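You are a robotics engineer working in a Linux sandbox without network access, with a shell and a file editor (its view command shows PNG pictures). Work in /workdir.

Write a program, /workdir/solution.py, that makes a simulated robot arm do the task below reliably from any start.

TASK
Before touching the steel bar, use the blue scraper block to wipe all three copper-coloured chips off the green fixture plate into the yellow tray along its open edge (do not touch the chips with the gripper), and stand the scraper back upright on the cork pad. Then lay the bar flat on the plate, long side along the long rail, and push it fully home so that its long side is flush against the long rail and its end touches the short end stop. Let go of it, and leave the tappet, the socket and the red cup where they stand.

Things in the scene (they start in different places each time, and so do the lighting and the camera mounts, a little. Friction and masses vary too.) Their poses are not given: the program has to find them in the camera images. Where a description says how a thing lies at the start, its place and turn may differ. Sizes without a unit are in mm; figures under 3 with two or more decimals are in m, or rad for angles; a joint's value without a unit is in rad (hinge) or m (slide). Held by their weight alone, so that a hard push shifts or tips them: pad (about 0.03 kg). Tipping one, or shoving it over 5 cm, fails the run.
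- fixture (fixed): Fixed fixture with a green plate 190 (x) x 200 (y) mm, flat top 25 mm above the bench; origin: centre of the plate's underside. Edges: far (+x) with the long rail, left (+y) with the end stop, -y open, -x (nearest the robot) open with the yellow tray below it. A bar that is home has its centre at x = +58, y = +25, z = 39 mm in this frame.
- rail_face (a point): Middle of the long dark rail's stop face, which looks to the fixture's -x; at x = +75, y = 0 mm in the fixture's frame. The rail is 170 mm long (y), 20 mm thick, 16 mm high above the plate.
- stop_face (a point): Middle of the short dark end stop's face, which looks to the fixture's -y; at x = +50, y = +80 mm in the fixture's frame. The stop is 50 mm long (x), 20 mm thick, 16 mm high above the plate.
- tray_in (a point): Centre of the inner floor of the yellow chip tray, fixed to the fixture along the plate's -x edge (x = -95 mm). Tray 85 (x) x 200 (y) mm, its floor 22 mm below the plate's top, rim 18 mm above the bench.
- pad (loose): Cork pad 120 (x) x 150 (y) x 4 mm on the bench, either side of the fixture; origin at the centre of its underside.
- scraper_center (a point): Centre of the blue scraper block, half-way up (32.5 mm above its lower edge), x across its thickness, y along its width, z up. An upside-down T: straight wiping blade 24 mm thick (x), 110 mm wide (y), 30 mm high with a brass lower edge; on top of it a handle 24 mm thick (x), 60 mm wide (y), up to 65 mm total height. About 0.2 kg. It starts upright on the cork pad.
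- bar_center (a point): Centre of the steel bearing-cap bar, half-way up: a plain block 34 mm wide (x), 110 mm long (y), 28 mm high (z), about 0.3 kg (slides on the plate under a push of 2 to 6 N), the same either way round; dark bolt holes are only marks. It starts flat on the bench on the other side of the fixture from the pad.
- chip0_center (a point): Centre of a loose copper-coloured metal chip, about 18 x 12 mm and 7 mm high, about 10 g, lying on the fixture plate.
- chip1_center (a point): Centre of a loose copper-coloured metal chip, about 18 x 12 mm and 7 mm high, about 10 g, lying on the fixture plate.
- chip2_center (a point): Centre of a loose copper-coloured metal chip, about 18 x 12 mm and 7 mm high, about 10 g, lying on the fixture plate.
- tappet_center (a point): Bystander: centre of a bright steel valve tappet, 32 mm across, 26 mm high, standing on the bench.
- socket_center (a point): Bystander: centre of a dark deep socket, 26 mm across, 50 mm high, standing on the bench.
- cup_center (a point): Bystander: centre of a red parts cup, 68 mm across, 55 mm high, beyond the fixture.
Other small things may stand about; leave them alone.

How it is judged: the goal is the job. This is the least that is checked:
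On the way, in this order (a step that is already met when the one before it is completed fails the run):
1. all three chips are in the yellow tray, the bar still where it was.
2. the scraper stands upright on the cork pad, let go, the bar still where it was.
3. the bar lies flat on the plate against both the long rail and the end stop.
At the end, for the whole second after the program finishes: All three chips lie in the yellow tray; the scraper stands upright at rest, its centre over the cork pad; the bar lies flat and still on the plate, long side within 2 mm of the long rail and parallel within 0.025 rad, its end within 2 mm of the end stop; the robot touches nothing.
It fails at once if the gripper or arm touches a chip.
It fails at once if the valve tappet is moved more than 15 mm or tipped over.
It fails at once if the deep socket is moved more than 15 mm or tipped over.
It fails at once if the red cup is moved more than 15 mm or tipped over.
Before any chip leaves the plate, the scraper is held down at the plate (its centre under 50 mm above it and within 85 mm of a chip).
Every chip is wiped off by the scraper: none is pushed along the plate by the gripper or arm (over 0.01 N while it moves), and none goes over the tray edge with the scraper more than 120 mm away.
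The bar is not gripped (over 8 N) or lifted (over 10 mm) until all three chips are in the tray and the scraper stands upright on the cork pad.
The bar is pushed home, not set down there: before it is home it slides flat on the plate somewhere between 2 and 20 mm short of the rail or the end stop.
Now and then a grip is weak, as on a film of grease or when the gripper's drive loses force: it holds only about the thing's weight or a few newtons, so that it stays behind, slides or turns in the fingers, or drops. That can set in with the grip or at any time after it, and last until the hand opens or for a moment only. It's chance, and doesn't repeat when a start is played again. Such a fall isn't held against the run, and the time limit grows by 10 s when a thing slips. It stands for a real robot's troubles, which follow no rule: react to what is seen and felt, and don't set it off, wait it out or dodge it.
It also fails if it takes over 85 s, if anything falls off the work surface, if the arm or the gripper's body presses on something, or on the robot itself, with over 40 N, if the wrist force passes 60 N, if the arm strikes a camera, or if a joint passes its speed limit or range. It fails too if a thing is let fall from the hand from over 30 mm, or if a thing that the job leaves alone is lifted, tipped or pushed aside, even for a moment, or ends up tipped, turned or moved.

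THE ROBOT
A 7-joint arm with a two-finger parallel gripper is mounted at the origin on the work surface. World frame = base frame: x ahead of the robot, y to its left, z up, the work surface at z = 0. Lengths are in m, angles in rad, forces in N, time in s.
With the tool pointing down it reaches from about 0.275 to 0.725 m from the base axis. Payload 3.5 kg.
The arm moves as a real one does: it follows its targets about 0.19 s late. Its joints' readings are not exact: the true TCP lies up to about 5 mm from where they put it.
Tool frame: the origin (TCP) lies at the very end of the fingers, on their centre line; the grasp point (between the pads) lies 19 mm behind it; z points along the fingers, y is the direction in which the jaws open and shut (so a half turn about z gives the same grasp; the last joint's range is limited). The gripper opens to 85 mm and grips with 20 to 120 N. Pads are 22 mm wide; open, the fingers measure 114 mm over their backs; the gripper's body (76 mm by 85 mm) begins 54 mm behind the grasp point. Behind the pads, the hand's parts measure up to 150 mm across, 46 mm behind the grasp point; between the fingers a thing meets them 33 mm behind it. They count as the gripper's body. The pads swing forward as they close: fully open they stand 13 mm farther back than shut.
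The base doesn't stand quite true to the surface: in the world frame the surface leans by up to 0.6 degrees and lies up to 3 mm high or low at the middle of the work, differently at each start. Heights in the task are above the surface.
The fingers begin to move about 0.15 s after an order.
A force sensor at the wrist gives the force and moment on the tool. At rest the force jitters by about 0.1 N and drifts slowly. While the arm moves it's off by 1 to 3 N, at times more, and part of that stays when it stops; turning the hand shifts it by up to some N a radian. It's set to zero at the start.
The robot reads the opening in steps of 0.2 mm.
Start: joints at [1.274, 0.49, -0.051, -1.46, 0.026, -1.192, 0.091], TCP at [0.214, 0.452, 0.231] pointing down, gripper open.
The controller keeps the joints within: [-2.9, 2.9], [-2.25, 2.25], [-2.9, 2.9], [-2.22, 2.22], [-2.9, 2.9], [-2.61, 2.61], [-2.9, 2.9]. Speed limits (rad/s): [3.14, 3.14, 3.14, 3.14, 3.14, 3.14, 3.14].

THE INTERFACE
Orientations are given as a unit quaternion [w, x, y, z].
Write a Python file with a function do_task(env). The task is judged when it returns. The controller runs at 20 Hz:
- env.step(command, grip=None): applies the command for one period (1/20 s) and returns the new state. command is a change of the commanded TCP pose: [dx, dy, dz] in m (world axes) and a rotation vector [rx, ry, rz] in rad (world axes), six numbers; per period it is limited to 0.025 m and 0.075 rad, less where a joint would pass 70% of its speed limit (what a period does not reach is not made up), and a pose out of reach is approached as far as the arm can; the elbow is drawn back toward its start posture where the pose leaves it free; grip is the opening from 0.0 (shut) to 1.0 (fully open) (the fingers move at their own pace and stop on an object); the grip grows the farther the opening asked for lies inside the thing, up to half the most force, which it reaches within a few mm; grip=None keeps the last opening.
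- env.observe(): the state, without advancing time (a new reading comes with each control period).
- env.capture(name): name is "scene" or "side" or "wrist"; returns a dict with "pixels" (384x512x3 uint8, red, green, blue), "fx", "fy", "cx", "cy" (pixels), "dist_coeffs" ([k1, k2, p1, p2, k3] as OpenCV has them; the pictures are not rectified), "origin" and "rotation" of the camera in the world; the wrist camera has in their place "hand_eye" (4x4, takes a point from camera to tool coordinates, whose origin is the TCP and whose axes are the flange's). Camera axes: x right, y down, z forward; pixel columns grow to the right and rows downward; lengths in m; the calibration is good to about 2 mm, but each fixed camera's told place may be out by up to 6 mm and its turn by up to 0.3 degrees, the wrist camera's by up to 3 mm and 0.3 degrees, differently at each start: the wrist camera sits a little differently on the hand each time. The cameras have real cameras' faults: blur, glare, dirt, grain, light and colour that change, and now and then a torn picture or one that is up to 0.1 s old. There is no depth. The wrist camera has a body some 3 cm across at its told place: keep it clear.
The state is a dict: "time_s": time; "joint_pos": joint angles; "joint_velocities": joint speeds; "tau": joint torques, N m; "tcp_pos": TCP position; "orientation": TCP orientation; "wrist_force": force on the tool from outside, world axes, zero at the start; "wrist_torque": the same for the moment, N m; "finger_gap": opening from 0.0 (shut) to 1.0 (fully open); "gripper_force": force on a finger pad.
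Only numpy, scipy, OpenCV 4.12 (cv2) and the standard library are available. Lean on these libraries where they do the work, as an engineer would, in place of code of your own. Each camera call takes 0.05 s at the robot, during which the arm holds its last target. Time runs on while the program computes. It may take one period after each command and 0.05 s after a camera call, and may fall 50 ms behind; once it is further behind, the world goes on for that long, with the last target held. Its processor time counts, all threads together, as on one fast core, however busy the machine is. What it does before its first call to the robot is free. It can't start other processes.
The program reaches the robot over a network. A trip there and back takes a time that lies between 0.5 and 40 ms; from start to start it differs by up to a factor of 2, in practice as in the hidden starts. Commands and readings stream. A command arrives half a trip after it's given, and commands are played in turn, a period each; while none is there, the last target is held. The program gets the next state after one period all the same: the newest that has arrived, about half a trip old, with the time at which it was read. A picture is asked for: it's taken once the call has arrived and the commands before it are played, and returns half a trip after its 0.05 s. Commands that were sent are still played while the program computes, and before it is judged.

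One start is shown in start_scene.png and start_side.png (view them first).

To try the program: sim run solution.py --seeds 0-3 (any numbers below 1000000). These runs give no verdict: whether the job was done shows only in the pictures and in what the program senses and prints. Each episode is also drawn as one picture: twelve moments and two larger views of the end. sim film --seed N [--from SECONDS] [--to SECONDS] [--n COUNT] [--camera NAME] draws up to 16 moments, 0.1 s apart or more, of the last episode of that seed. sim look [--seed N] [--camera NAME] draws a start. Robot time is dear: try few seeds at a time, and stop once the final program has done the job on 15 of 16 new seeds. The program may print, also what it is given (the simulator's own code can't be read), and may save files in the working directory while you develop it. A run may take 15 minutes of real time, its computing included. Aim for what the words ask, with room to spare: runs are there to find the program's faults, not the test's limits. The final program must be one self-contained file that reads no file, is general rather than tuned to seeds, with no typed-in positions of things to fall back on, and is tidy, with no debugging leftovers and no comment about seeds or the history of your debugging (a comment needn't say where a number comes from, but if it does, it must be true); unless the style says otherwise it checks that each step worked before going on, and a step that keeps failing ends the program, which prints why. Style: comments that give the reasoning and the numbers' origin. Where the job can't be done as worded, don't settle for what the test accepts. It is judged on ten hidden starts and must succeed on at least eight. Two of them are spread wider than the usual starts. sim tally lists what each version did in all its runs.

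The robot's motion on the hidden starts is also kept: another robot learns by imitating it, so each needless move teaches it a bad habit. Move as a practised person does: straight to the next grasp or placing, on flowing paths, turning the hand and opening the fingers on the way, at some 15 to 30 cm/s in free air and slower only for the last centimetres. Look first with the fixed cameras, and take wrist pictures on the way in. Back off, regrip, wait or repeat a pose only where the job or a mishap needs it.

View /workdir/start_scene.png

View /workdir/start_side.png

```bash
cd /workdir; ls -la; sim --help; sim run --help; sim look --help; sim film --help; nproc; python3 -c "import cv2,scipy,sys;print(cv2.__version__,scipy.__version__,sys.version)"
```

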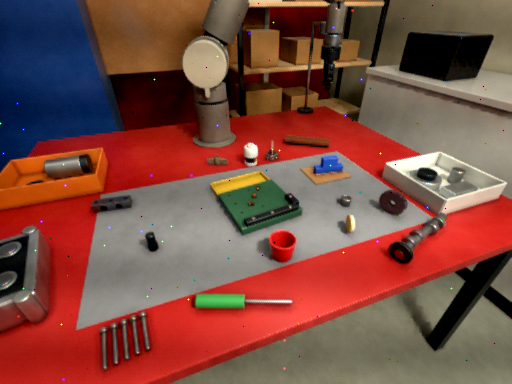

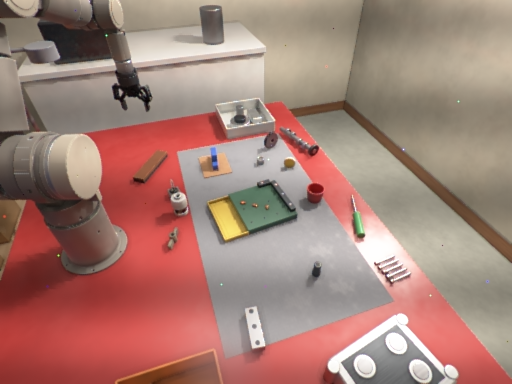

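```text
total 488
drwxr-xr-x  3 agent agent   4096 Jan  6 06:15 .
drwxr-xr-x 23 root  root    4096 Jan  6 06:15 ..
drwxr-xr-x  2 agent agent   4096 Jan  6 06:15 pics
-rw-r--r--  1 agent agent 268575 Jan  1  1970 start_scene.png
-rw-r--r--  1 agent agent 213630 Jan  1  1970 start_side.png
usage: sim [-h] {run,look,film,tally} ...

positional arguments:
  {run,look,film,tally}

options:
  -h, --help            show this help message and exit
usage: sim run [-h] [--seeds SEEDS] [--film] program

positional arguments:
  program

options:
  -h, --help     show this help message and exit
  --seeds SEEDS
  --film
usage: sim look [-h] [--seed SEED] [--camera CAMERA]

options:
  -h, --help       show this help message and exit
  --seed SEED
  --camera CAMERA
usage: sim film [-h] [--seed SEED] [--from START] [--to STOP] [--n N]
                [--camera CAMERA]

options:
  -h, --help       show this help message and exit
  --seed SEED
  --from START
  --to STOP
  --n N
  --camera CAMERA
4
4.12.0 1.16.1 3.13.15 (main, Aug  5 2026, 12:25:43) [GCC 15.3.0]
```

```bash
cd /workdir; mkdir -p data; cat > grab.py <<'E'
import numpy as np, pickle, os, time
def do_task(env):
    s=env.observe()
    d={'s':s}
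    for n in ['scene','side','wrist']:
        d[n]=[env.capture(n) for _ in range(3)]
    k=len([f for f in os.listdir('/workdir/data') if f.startswith('g')])
    pickle.dump(d,open('/workdir/data/g%d_%d.pkl'%(k,os.getpid()),'wb'))
    print(s)
    for n in ['scene','side','wrist']:
        print(n,{k:v for k,v in d[n][0].items() if k!='pixels'})
E
sim run grab.py --seeds 0; ls data pics; sim look --seed 1; sim look --seed 2 --camera wrist; sim tally
```

```text
seed 0: ran (1.91 s)
  peaks (forces smoothed over 0.04 s; joint_speed as a share of its limit): {'wrist_N': 0.16, 'joint_speed': 0.0}
  printed:
    {'time_s': 0.0, 'joint_pos': array([ 1.27441654,  0.49772455, -0.04890497, -1.46027911,  0.02671629,
           -1.19231126,  0.0911145 ]), 'joint_velocities': array([-0.00021063,  0.00119117,  0.00092248, -0.00063409,  0.00070144,
            0.00226214,  0.00058975]), 'tau': array([-2.21756724e-02, -6.44289582e+01, -7.47633603e+00,  2.73457178e+01,
           -1.97120652e+00, -9.29713152e-02,  4.81970872e-03]), 'tcp_pos': array([0.21236865, 0.45168042, 0.22712918]), 'orientation': array([ 0.00191839,  0.84451164,  0.53552139, -0.00364073]), 'wrist_force': array([0., 0., 0.]), 'wrist_torque': array([-0.00425099, -0.0027497 , -0.00639417]), 'gripper_force': 0.0, 'finger_gap': 0.9997306791569087}
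    scene {'fx': 269.36888888888893, 'fy': 269.36888888888893, 'cx': 255.5, 'cy': 191.5, 'dist_coeffs': array([ 0.003 , -0.0001,  0.    ,  0.    ,  0.    ]), 'origin': array([ 1.22807801, -0.22957762,  0.54119124]), 'rotation': array([-0.38163675,  0.72694284,  0.50821586, -0.2600464 ])}
    side {'fx': 313.576, 'fy': 313.208, 'cx': 259.348, 'cy': 194.332, 'dist_coeffs': array([-5.293e-02,  5.821e-02,  7.000e-05,  2.400e-04, -1.911e-02]), 'origin': array([ 0.31318148, -0.80625155,  0.80562764]), 'rotation': array([-0.40744725,  0.89909225, -0.14495536,  0.06788079])}
    wrist {'fx': 314.35200000000003, 'fy': 313.88000000000005, 'cx': 254.164, 'cy': 194.34, 'dist_coeffs': array([-0.05118,  0.06242,  0.00037,  0.00159, -0.02186]), 'hand_eye': array([[ 3.58080613e-04, -9.51350183e-01, -3.08111509e-01,
             7.76181538e-02],
           [ 9.99999043e-01, -7.11653695e-05,  1.38191351e-03,
            -6.60840429e-03],
           [-1.33661054e-03, -3.08111709e-01,  9.51349246e-01,
            -1.43187378e-01],
           [ 0.00000000e+00,  0.00000000e+00,  0.00000000e+00,
             1.00000000e+00]])}
1 run
data:
g0_873.pkl

pics:
picture: /workdir/pics/look_1.png
picture: /workdir/pics/look_2.png
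version 1, grab.py: 1 runs, on seeds 0; peak wrist force 0 N, highest fall 0 mm, largest shift of a thing to be left alone 0 mm
The program as it stands hasn't run.
```

View /workdir/pics/look_1.png

View /workdir/pics/look_2.png

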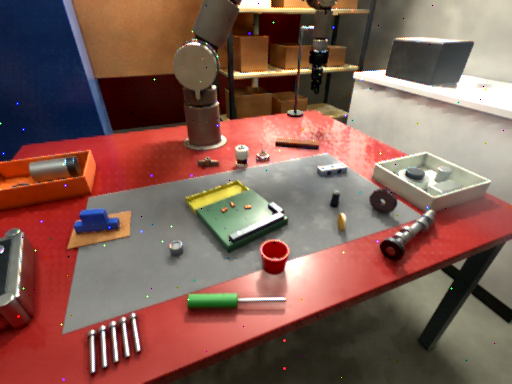

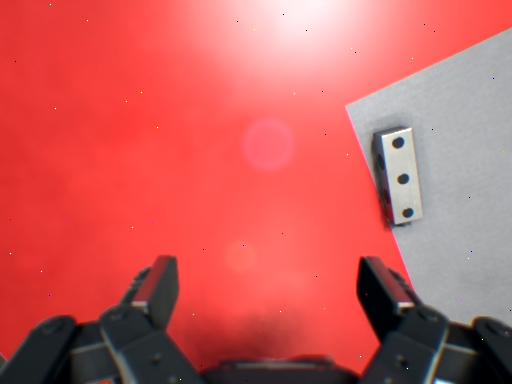

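```bash
cd /workdir; sed -i '/print/d;$d' grab.py; sed -i '$d' grab.py; cat grab.py; sim run grab.py --seeds 1-11 | grep seed; ls -t data pics
```

```text
import numpy as np, pickle, os, time
def do_task(env):
    s=env.observe()
    d={'s':s}
    for n in ['scene','side','wrist']:
        d[n]=[env.capture(n) for _ in range(3)]
    k=len([f for f in os.listdir('/workdir/data') if f.startswith('g')])
    pickle.dump(d,open('/workdir/data/g%d_%d.pkl'%(k,os.getpid()),'wb'))
seed 1: ran (1.97 s)
seed 2: ran (1.99 s)
seed 3: ran (1.97 s)
seed 4: ran (1.9 s)
seed 5: ran (2.02 s)
seed 6: ran (1.97 s)
seed 7: ran (1.91 s)
seed 8: ran (1.99 s)
seed 9: ran (1.93 s)
seed 10: ran (1.94 s)
seed 11: ran (1.92 s)
data:
g11_5489.pkl
g10_4985.pkl
g9_4341.pkl
g8_3414.pkl
g7_3411.pkl
g6_3383.pkl
g5_3222.pkl
g4_1491.pkl
g3_1493.pkl
g2_1490.pkl
g1_1492.pkl
g0_873.pkl

pics:
look_2.png
look_1.png
```

```bash
cd /workdir; cat > view1.py <<'E'
import pickle,glob,cv2,numpy as np
from scipy.spatial.transform import Rotation as R
fs=sorted(glob.glob('data/g*.pkl'),key=lambda f:int(f.split('g')[1].split('_')[0]))
def proj(c,P):
    q=c['rotation'];Rm=R.from_quat([*q[1:],q[0]]).as_matrix()
    K=np.array([[c['fx'],0,c['cx']],[0,c['fy'],c['cy']],[0,0,1]])
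    Pc=(P-c['origin'])@Rm
    return cv2.projectPoints(Pc,np.zeros(3),np.zeros(3),K,c['dist_coeffs'])[0][:,0]
X,Y=np.meshgrid(np.arange(0.2,0.9,0.002),np.arange(-0.6,0.6,0.002),indexing='ij')
P=np.stack([X,Y,0*X+.012],-1).reshape(-1,3)
for n in ['scene','side']:
    out=[]
    for f in fs:
        d=pickle.load(open(f,'rb'));c=d[n][0]
        print(n,c['origin'].round(3),round(c['fx']))
        uv=proj(c,P).reshape(X.shape+(2,)).astype(np.float32)
        im=np.median([k['pixels'] for k in d[n]],0).astype(np.uint8)
        o=cv2.remap(im,uv[...,0],uv[...,1],cv2.INTER_CUBIC)[...,::-1].copy()
        cv2.putText(o,f[5:8],(5,20),0,.7,(255,255,255),2)
        out.append(o)
    cv2.imwrite('pics/top_%s.png'%n,np.vstack([np.hstack(out[i:i+3]) for i in range(0,12,3)]))
E
python3 view1.py
```

View /workdir/pics/top_side.png

View /workdir/pics/top_scene.png

```text
scene [ 1.228 -0.23   0.541] 269
scene [ 1.246 -0.224  0.525] 269
scene [ 1.235 -0.248  0.496] 269
scene [ 1.241 -0.237  0.531] 269
scene [ 1.247 -0.21   0.526] 269
scene [ 1.234 -0.243  0.523] 269
scene [ 1.233 -0.233  0.53 ] 269
scene [ 1.22  -0.248  0.503] 269
scene [ 1.263 -0.227  0.498] 269
scene [ 1.239 -0.218  0.508] 269
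scene [ 1.235 -0.224  0.52 ] 269
scene [ 1.221 -0.208  0.526] 269
side [ 0.313 -0.806  0.806] 314
side [ 0.307 -0.789  0.837] 314
side [ 0.319 -0.787  0.824] 314
side [ 0.285 -0.78   0.801] 314
side [ 0.333 -0.813  0.842] 314
side [ 0.296 -0.798  0.82 ] 314
side [ 0.319 -0.803  0.824] 314
side [ 0.291 -0.813  0.821] 314
side [ 0.331 -0.799  0.847] 314
side [ 0.332 -0.782  0.834] 314
side [ 0.336 -0.786  0.847] 314
side [ 0.316 -0.801  0.849] 314
```

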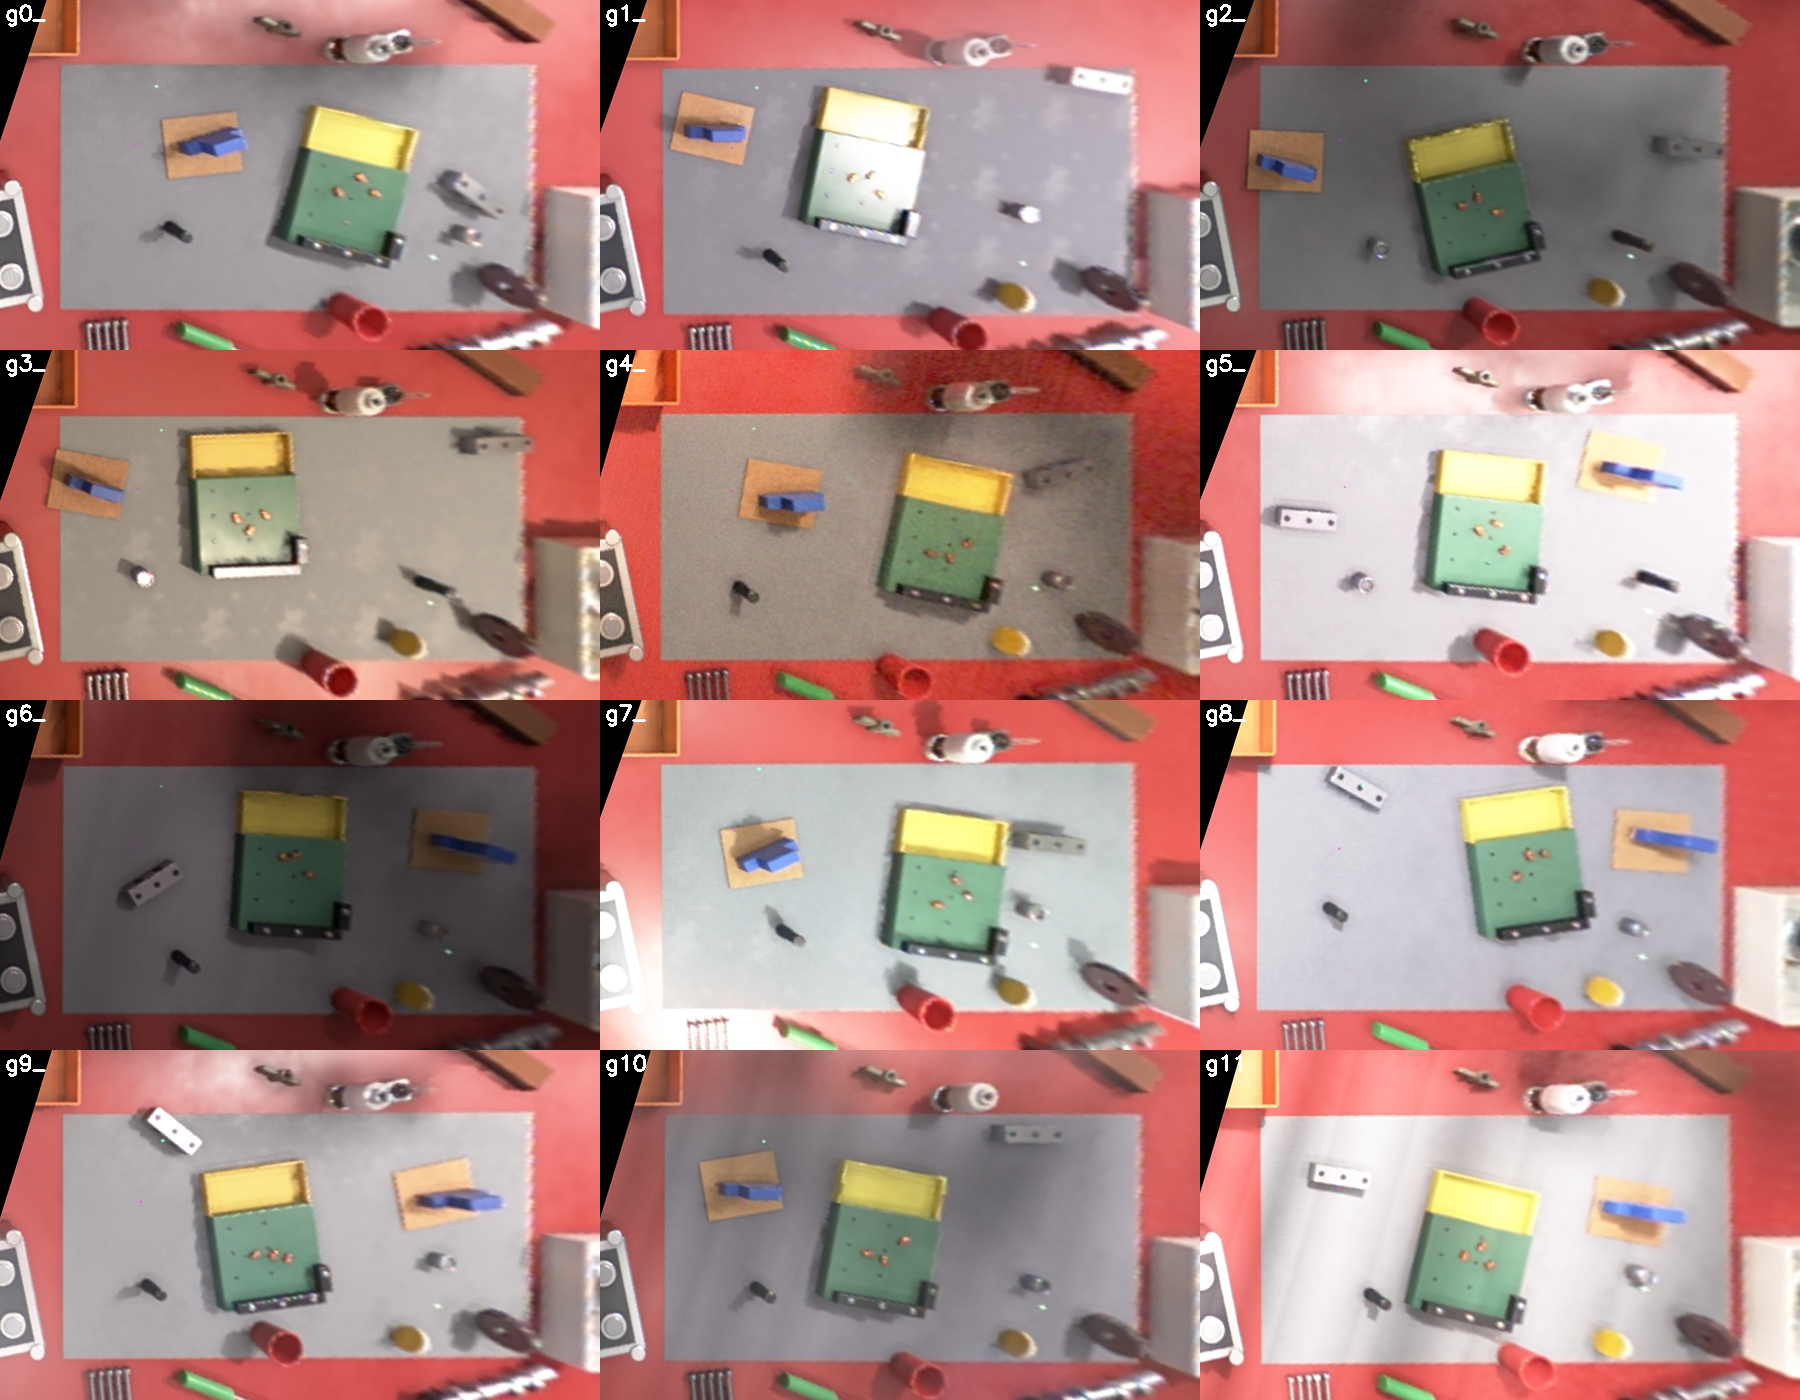

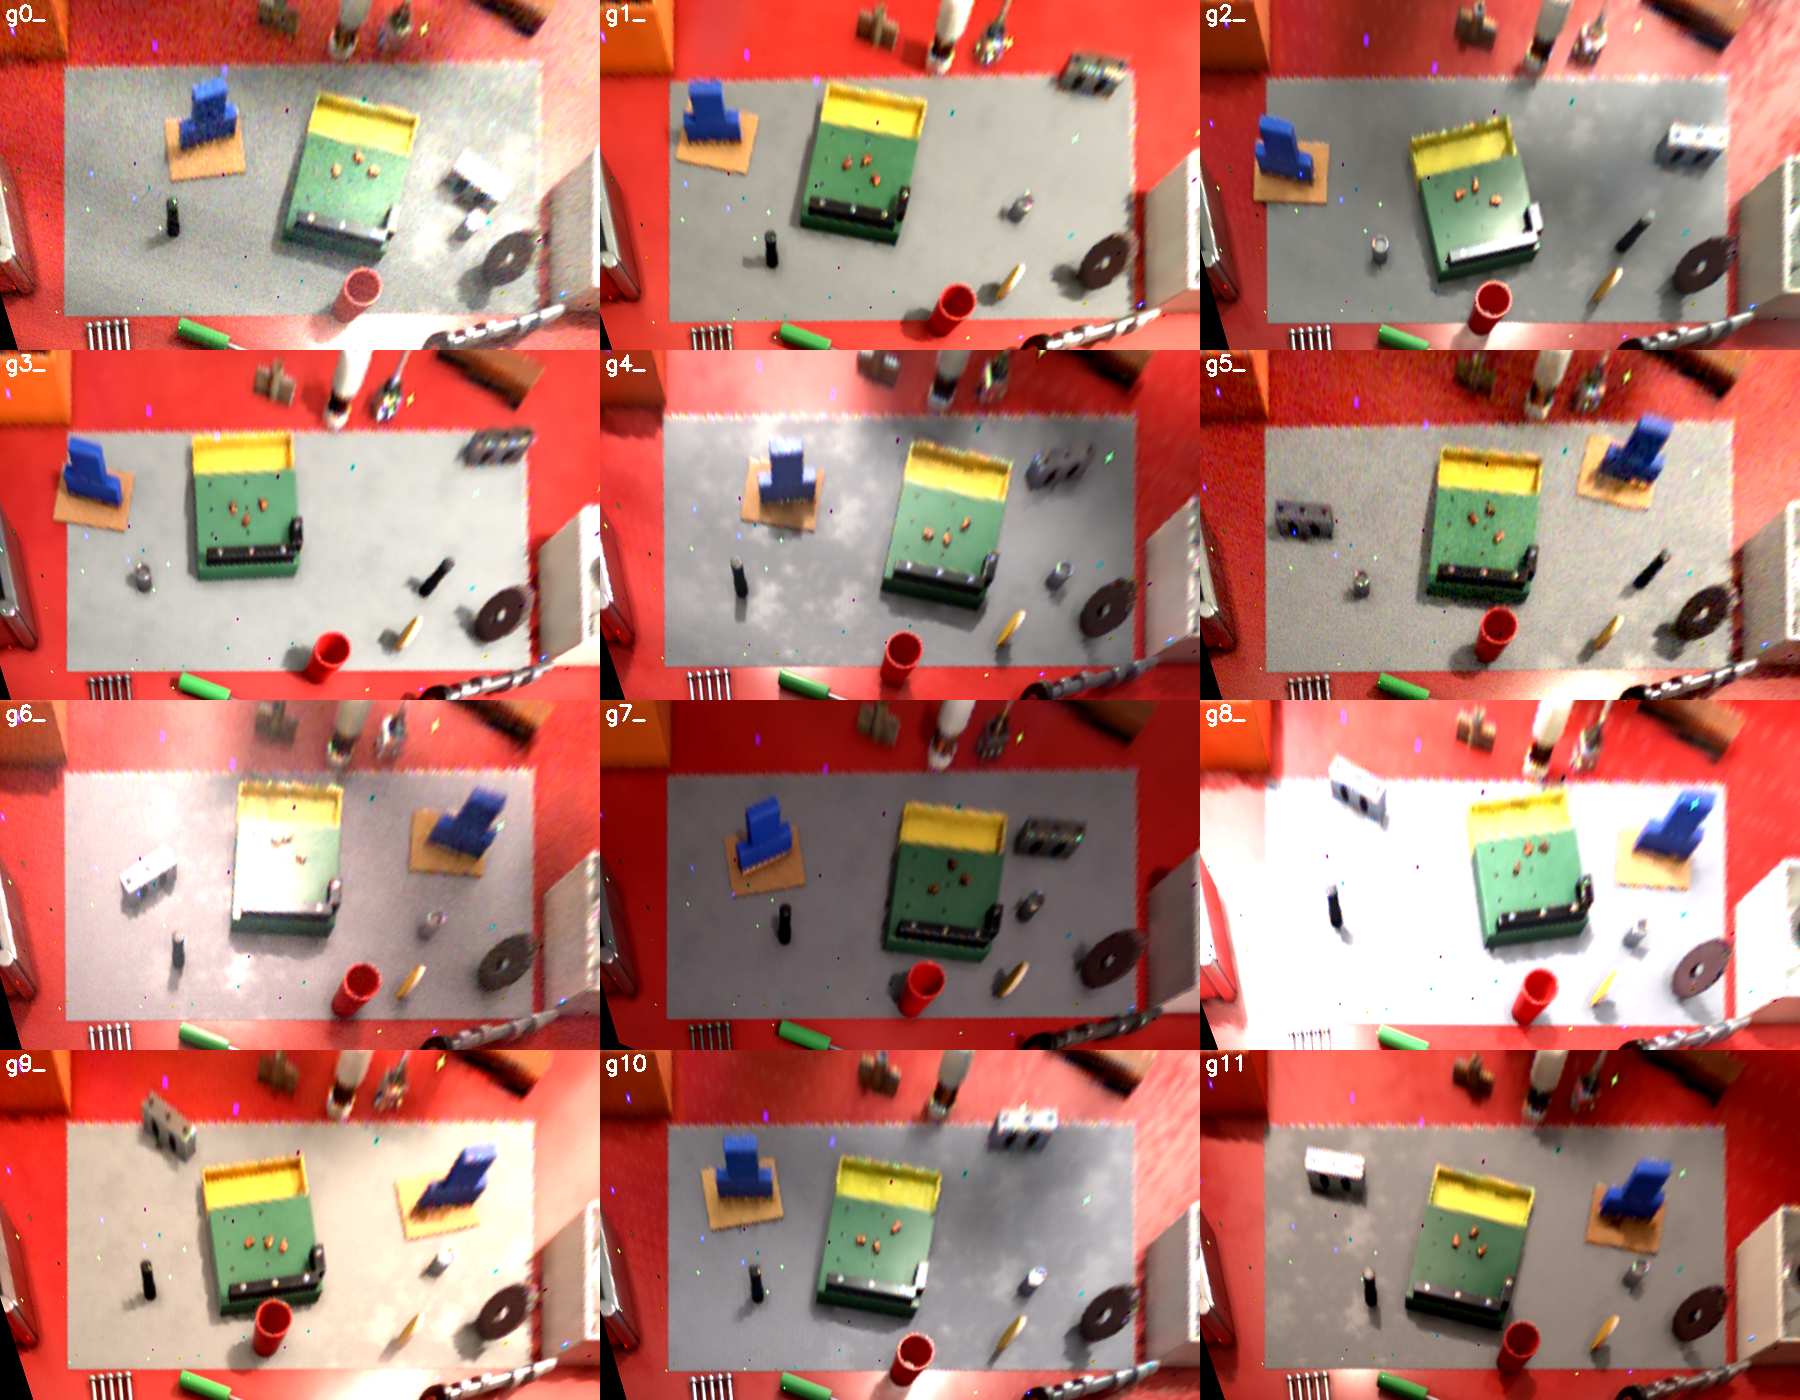

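```bash
cd /workdir; cat > survey.py <<'E'
import numpy as np, pickle
from scipy.spatial.transform import Rotation as R
def do_task(env):
    s=env.observe(); log=[]; pics=[]
    p=s['tcp_pos'].copy(); q=s['orientation']; r=R.from_quat([*q[1:],q[0]])
    def go(P,yaw,grip=None,hold=10,mid=False):
        nonlocal p,r
        P=np.array(P);r1=R.from_euler('z',yaw,degrees=True)*R.from_euler('x',np.pi)
        rv=(r1*r.inv()).as_rotvec(); n=int(max(np.linalg.norm(P-p)/.012,np.linalg.norm(rv)/.04,8))
        u=np.linspace(0,1,n+1);w=np.diff(u*u*(3-2*u)); c=p.copy()
        for i,k in enumerate(w):
            s=env.step(np.r_[(P-p)*k,rv*k],grip);c=c+(P-p)*k;log.append((c,s))
            if mid and i in(n//2,n-3): 
                a=env.capture('wrist');pics.append((a,s,env.observe()))
        p=P;r=r1
        for i in range(hold): s=env.step(np.zeros(6),grip);log.append((p,s))
        a=env.capture('wrist');pics.append((a,s,env.observe()))
        print(P,s['tcp_pos'].round(4),s['joint_pos'].round(2),s['wrist_force'].round(2),s['finger_gap'],(R.from_quat(np.roll(s['orientation'],-1))*r.inv()).as_rotvec().round(4))
    go([.58,.30,.13],60,.75)
    go([.58,.06,.16],80,.28,mid=True)
    go([.50,-.21,.15],100,.6)
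    go([.50,-.21,.15],100,0,hold=15)
    pickle.dump((log,pics),open('/workdir/data/survey.pkl','wb'))
E
sim run survey.py --seeds 0; python3 - <<'E'
import pickle,cv2,numpy as np,glob
log,pics=pickle.load(open('/workdir/data/survey.pkl','rb'))
ims=[p[0]['pixels'][...,::-1] for p in pics]
cv2.imwrite('/workdir/pics/a.png',cv2.resize(np.vstack([np.hstack(ims[i:i+2]) for i in (0,2,4)]),None,fx=1.6,fy=1.6,interpolation=cv2.INTER_CUBIC))
for p in pics: print(p[1]['time_s'],p[2]['time_s'])
for c,s in log[:60:2]: print(round(s['time_s'],3),c.round(4),s['tcp_pos'].round(4),s['wrist_force'].round(1),round(s['finger_gap'],3))
for f in glob.glob('/workdir/data/g*'):
    d=pickle.load(open(f,'rb'));print(d['wrist'][0]['hand_eye'][:3,3].round(4),d['wrist'][0]['hand_eye'][:3,2].round(4),d['wrist'][0]['fx'],d['s']['tcp_pos'].round(4))
E
```

View /workdir/pics/a.png

```text
seed 0: ran (8.26 s, 0.05 s of it while the program computed)
  peaks (forces smoothed over 0.04 s; joint_speed as a share of its limit): {'wrist_N': 2.17, 'joint_speed': 0.34}
  printed:
    [0.58 0.3  0.13] [0.5807 0.3007 0.1333] [ 0.51  0.89  0.11 -1.   -0.08 -1.25 -0.44] [-0.16  0.01 -0.24] 0.7492388758782201 [ 0.0062 -0.0035  0.0004]
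    [0.58 0.06 0.16] [0.5815 0.0617 0.1648] [ 0.15  0.7   0.09 -1.29 -0.05 -1.15 -1.16] [-0.14  0.25 -0.1 ] 0.27956674473067916 [ 0.009  -0.003   0.0007]
    [ 0.5  -0.21  0.15] [ 0.5017 -0.2095  0.1542] [-0.33  0.63  0.06 -1.45 -0.03 -1.06 -2.02] [-0.34  0.08  0.3 ] 0.5993911007025762 [0.0075 0.0005 0.0001]
    [ 0.5  -0.21  0.15] [ 0.5014 -0.2097  0.1541] [-0.32  0.64  0.04 -1.44 -0.02 -1.07 -2.03] [-0.76  0.22  0.17] 0.0 [ 0.0081  0.0008 -0.0012]
seed 0 drawn, picture: /workdir/pics/film_13_0.png
1 run
2.1917 2.2583
2.8083 2.875
3.225 3.2917
3.8917 3.9583
5.6083 5.6833
6.8333 6.9
0.042 [0.2133 0.4513 0.2269] [0.2124 0.4517 0.2271] [ 0.4 -0.2  0.1] 1.0
0.142 [0.2205 0.4483 0.225 ] [0.2124 0.4517 0.2272] [0.2 0.1 0.2] 1.0
0.242 [0.2339 0.4428 0.2214] [0.2145 0.4512 0.2272] [-1.   0.4 -0.1] 0.883
0.342 [0.2527 0.435  0.2165] [0.2236 0.4487 0.2274] [-1.1  1.   0.5] 0.751
0.442 [0.276  0.4254 0.2103] [0.2384 0.4433 0.2257] [-0.7  0.1  1.1] 0.749
0.542 [0.3029 0.4143 0.2032] [0.2569 0.4348 0.2203] [-0.8  0.4 -0.7] 0.749
0.642 [0.3325 0.4021 0.1954] [0.2795 0.4249 0.2137] [-0.8  1.1  0.4] 0.749
0.742 [0.3639 0.3892 0.1871] [0.3063 0.414  0.2068] [-1.8 -0.1 -0. ] 0.749
0.842 [0.3962 0.3758 0.1786] [0.3363 0.4011 0.1993] [-0.  -0.6  0.2] 0.749
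0.942 [0.4285 0.3625 0.17  ] [0.3664 0.3888 0.1907] [-0.8 -0.7 -0.6] 0.749
1.042 [0.4599 0.3496 0.1617] [0.3984 0.3758 0.1821] [0.2 0.4 0.7] 0.749
1.142 [0.4895 0.3374 0.1539] [0.4307 0.3629 0.1735] [0.4 0.6 0.2] 0.749
1.242 [0.5164 0.3263 0.1468] [0.4615 0.3497 0.165 ] [-0.4  0.6 -0.1] 0.749
1.342 [0.5397 0.3166 0.1407] [0.4906 0.3374 0.1569] [ 0.   0.4 -1.1] 0.749
1.442 [0.5585 0.3089 0.1357] [0.517  0.326  0.1495] [ 0.4 -0.9 -0.3] 0.749
1.542 [0.5719 0.3033 0.1321] [0.5398 0.3161 0.143 ] [ 0.5  0.4 -0.2] 0.749
1.642 [0.5791 0.3004 0.1302] [0.5582 0.3081 0.1376] [ 1.1 -0.3  0.9] 0.749
1.742 [0.58 0.3  0.13] [0.5711 0.3022 0.1338] [ 1.  -0.   0.1] 0.749
1.842 [0.58 0.3  0.13] [0.5777 0.2994 0.1322] [ 0.6 -0.5 -0.4] 0.749
1.942 [0.58 0.3  0.13] [0.5797 0.3002 0.1332] [ 0.5  0.2 -0. ] 0.749
2.042 [0.58 0.3  0.13] [0.5802 0.3008 0.1334] [ 0.1  0.1 -0.1] 0.749
2.142 [0.58 0.3  0.13] [0.5805 0.3008 0.1334] [0.2 0.3 0.1] 0.749
2.308 [0.58   0.2983 0.1302] [0.5811 0.3007 0.1333] [-0.1  0.3 -0.1] 0.749
2.408 [0.58   0.2854 0.1318] [0.5816 0.3006 0.1342] [ 0.5  0.6 -0.2] 0.749
2.508 [0.58   0.2625 0.1347] [0.5812 0.2962 0.1348] [-0.5  0.9 -0.6] 0.626
2.608 [0.58   0.2324 0.1385] [0.581  0.2831 0.136 ] [-0.   1.  -0.6] 0.45
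2.708 [0.58   0.1979 0.1428] [0.5814 0.2606 0.1392] [-0.2  1.5 -0.6] 0.286
2.808 [0.58   0.1621 0.1472] [0.5822 0.2308 0.1434] [ 0.4  0.6 -0.2] 0.28
2.975 [0.58   0.1276 0.1515] [0.5833 0.1766 0.1512] [ 0.6 -2.9  0.8] 0.28
3.075 [0.58   0.0975 0.1553] [0.5824 0.1567 0.1536] [-0.2  3.   0.3] 0.28
[ 0.0776 -0.0066 -0.1432] [-0.3081  0.0014  0.9513] 314.35200000000003 [0.2113 0.4488 0.2252]
[ 0.0776 -0.0066 -0.1432] [-0.3081  0.0014  0.9513] 314.35200000000003 [0.2116 0.4496 0.229 ]
[ 0.0776 -0.0066 -0.1432] [-0.3081  0.0014  0.9513] 314.35200000000003 [0.2127 0.4526 0.231 ]
[ 0.0776 -0.0066 -0.1432] [-0.3081  0.0014  0.9513] 314.35200000000003 [0.2115 0.4487 0.2252]
[ 0.0776 -0.0066 -0.1432] [-0.3081  0.0014  0.9513] 314.35200000000003 [0.2116 0.4496 0.229 ]
[ 0.0776 -0.0066 -0.1432] [-0.3081  0.0014  0.9513] 314.35200000000003 [0.2123 0.4517 0.2272]
[ 0.0776 -0.0066 -0.1432] [-0.3081  0.0014  0.9513] 314.35200000000003 [0.2113 0.4488 0.2252]
[ 0.0776 -0.0066 -0.1432] [-0.3081  0.0014  0.9513] 314.35200000000003 [0.2124 0.4517 0.2271]
[ 0.0776 -0.0066 -0.1432] [-0.3081  0.0014  0.9513] 314.35200000000003 [0.2126 0.4526 0.231 ]
[ 0.0776 -0.0066 -0.1432] [-0.3081  0.0014  0.9513] 314.35200000000003 [0.2126 0.4526 0.231 ]
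[ 0.0776 -0.0066 -0.1432] [-0.3081  0.0014  0.9513] 314.35200000000003 [0.2124 0.4517 0.2271]
[ 0.0776 -0.0066 -0.1432] [-0.3081  0.0014  0.9513] 314.35200000000003 [0.2127 0.4525 0.231 ]
```

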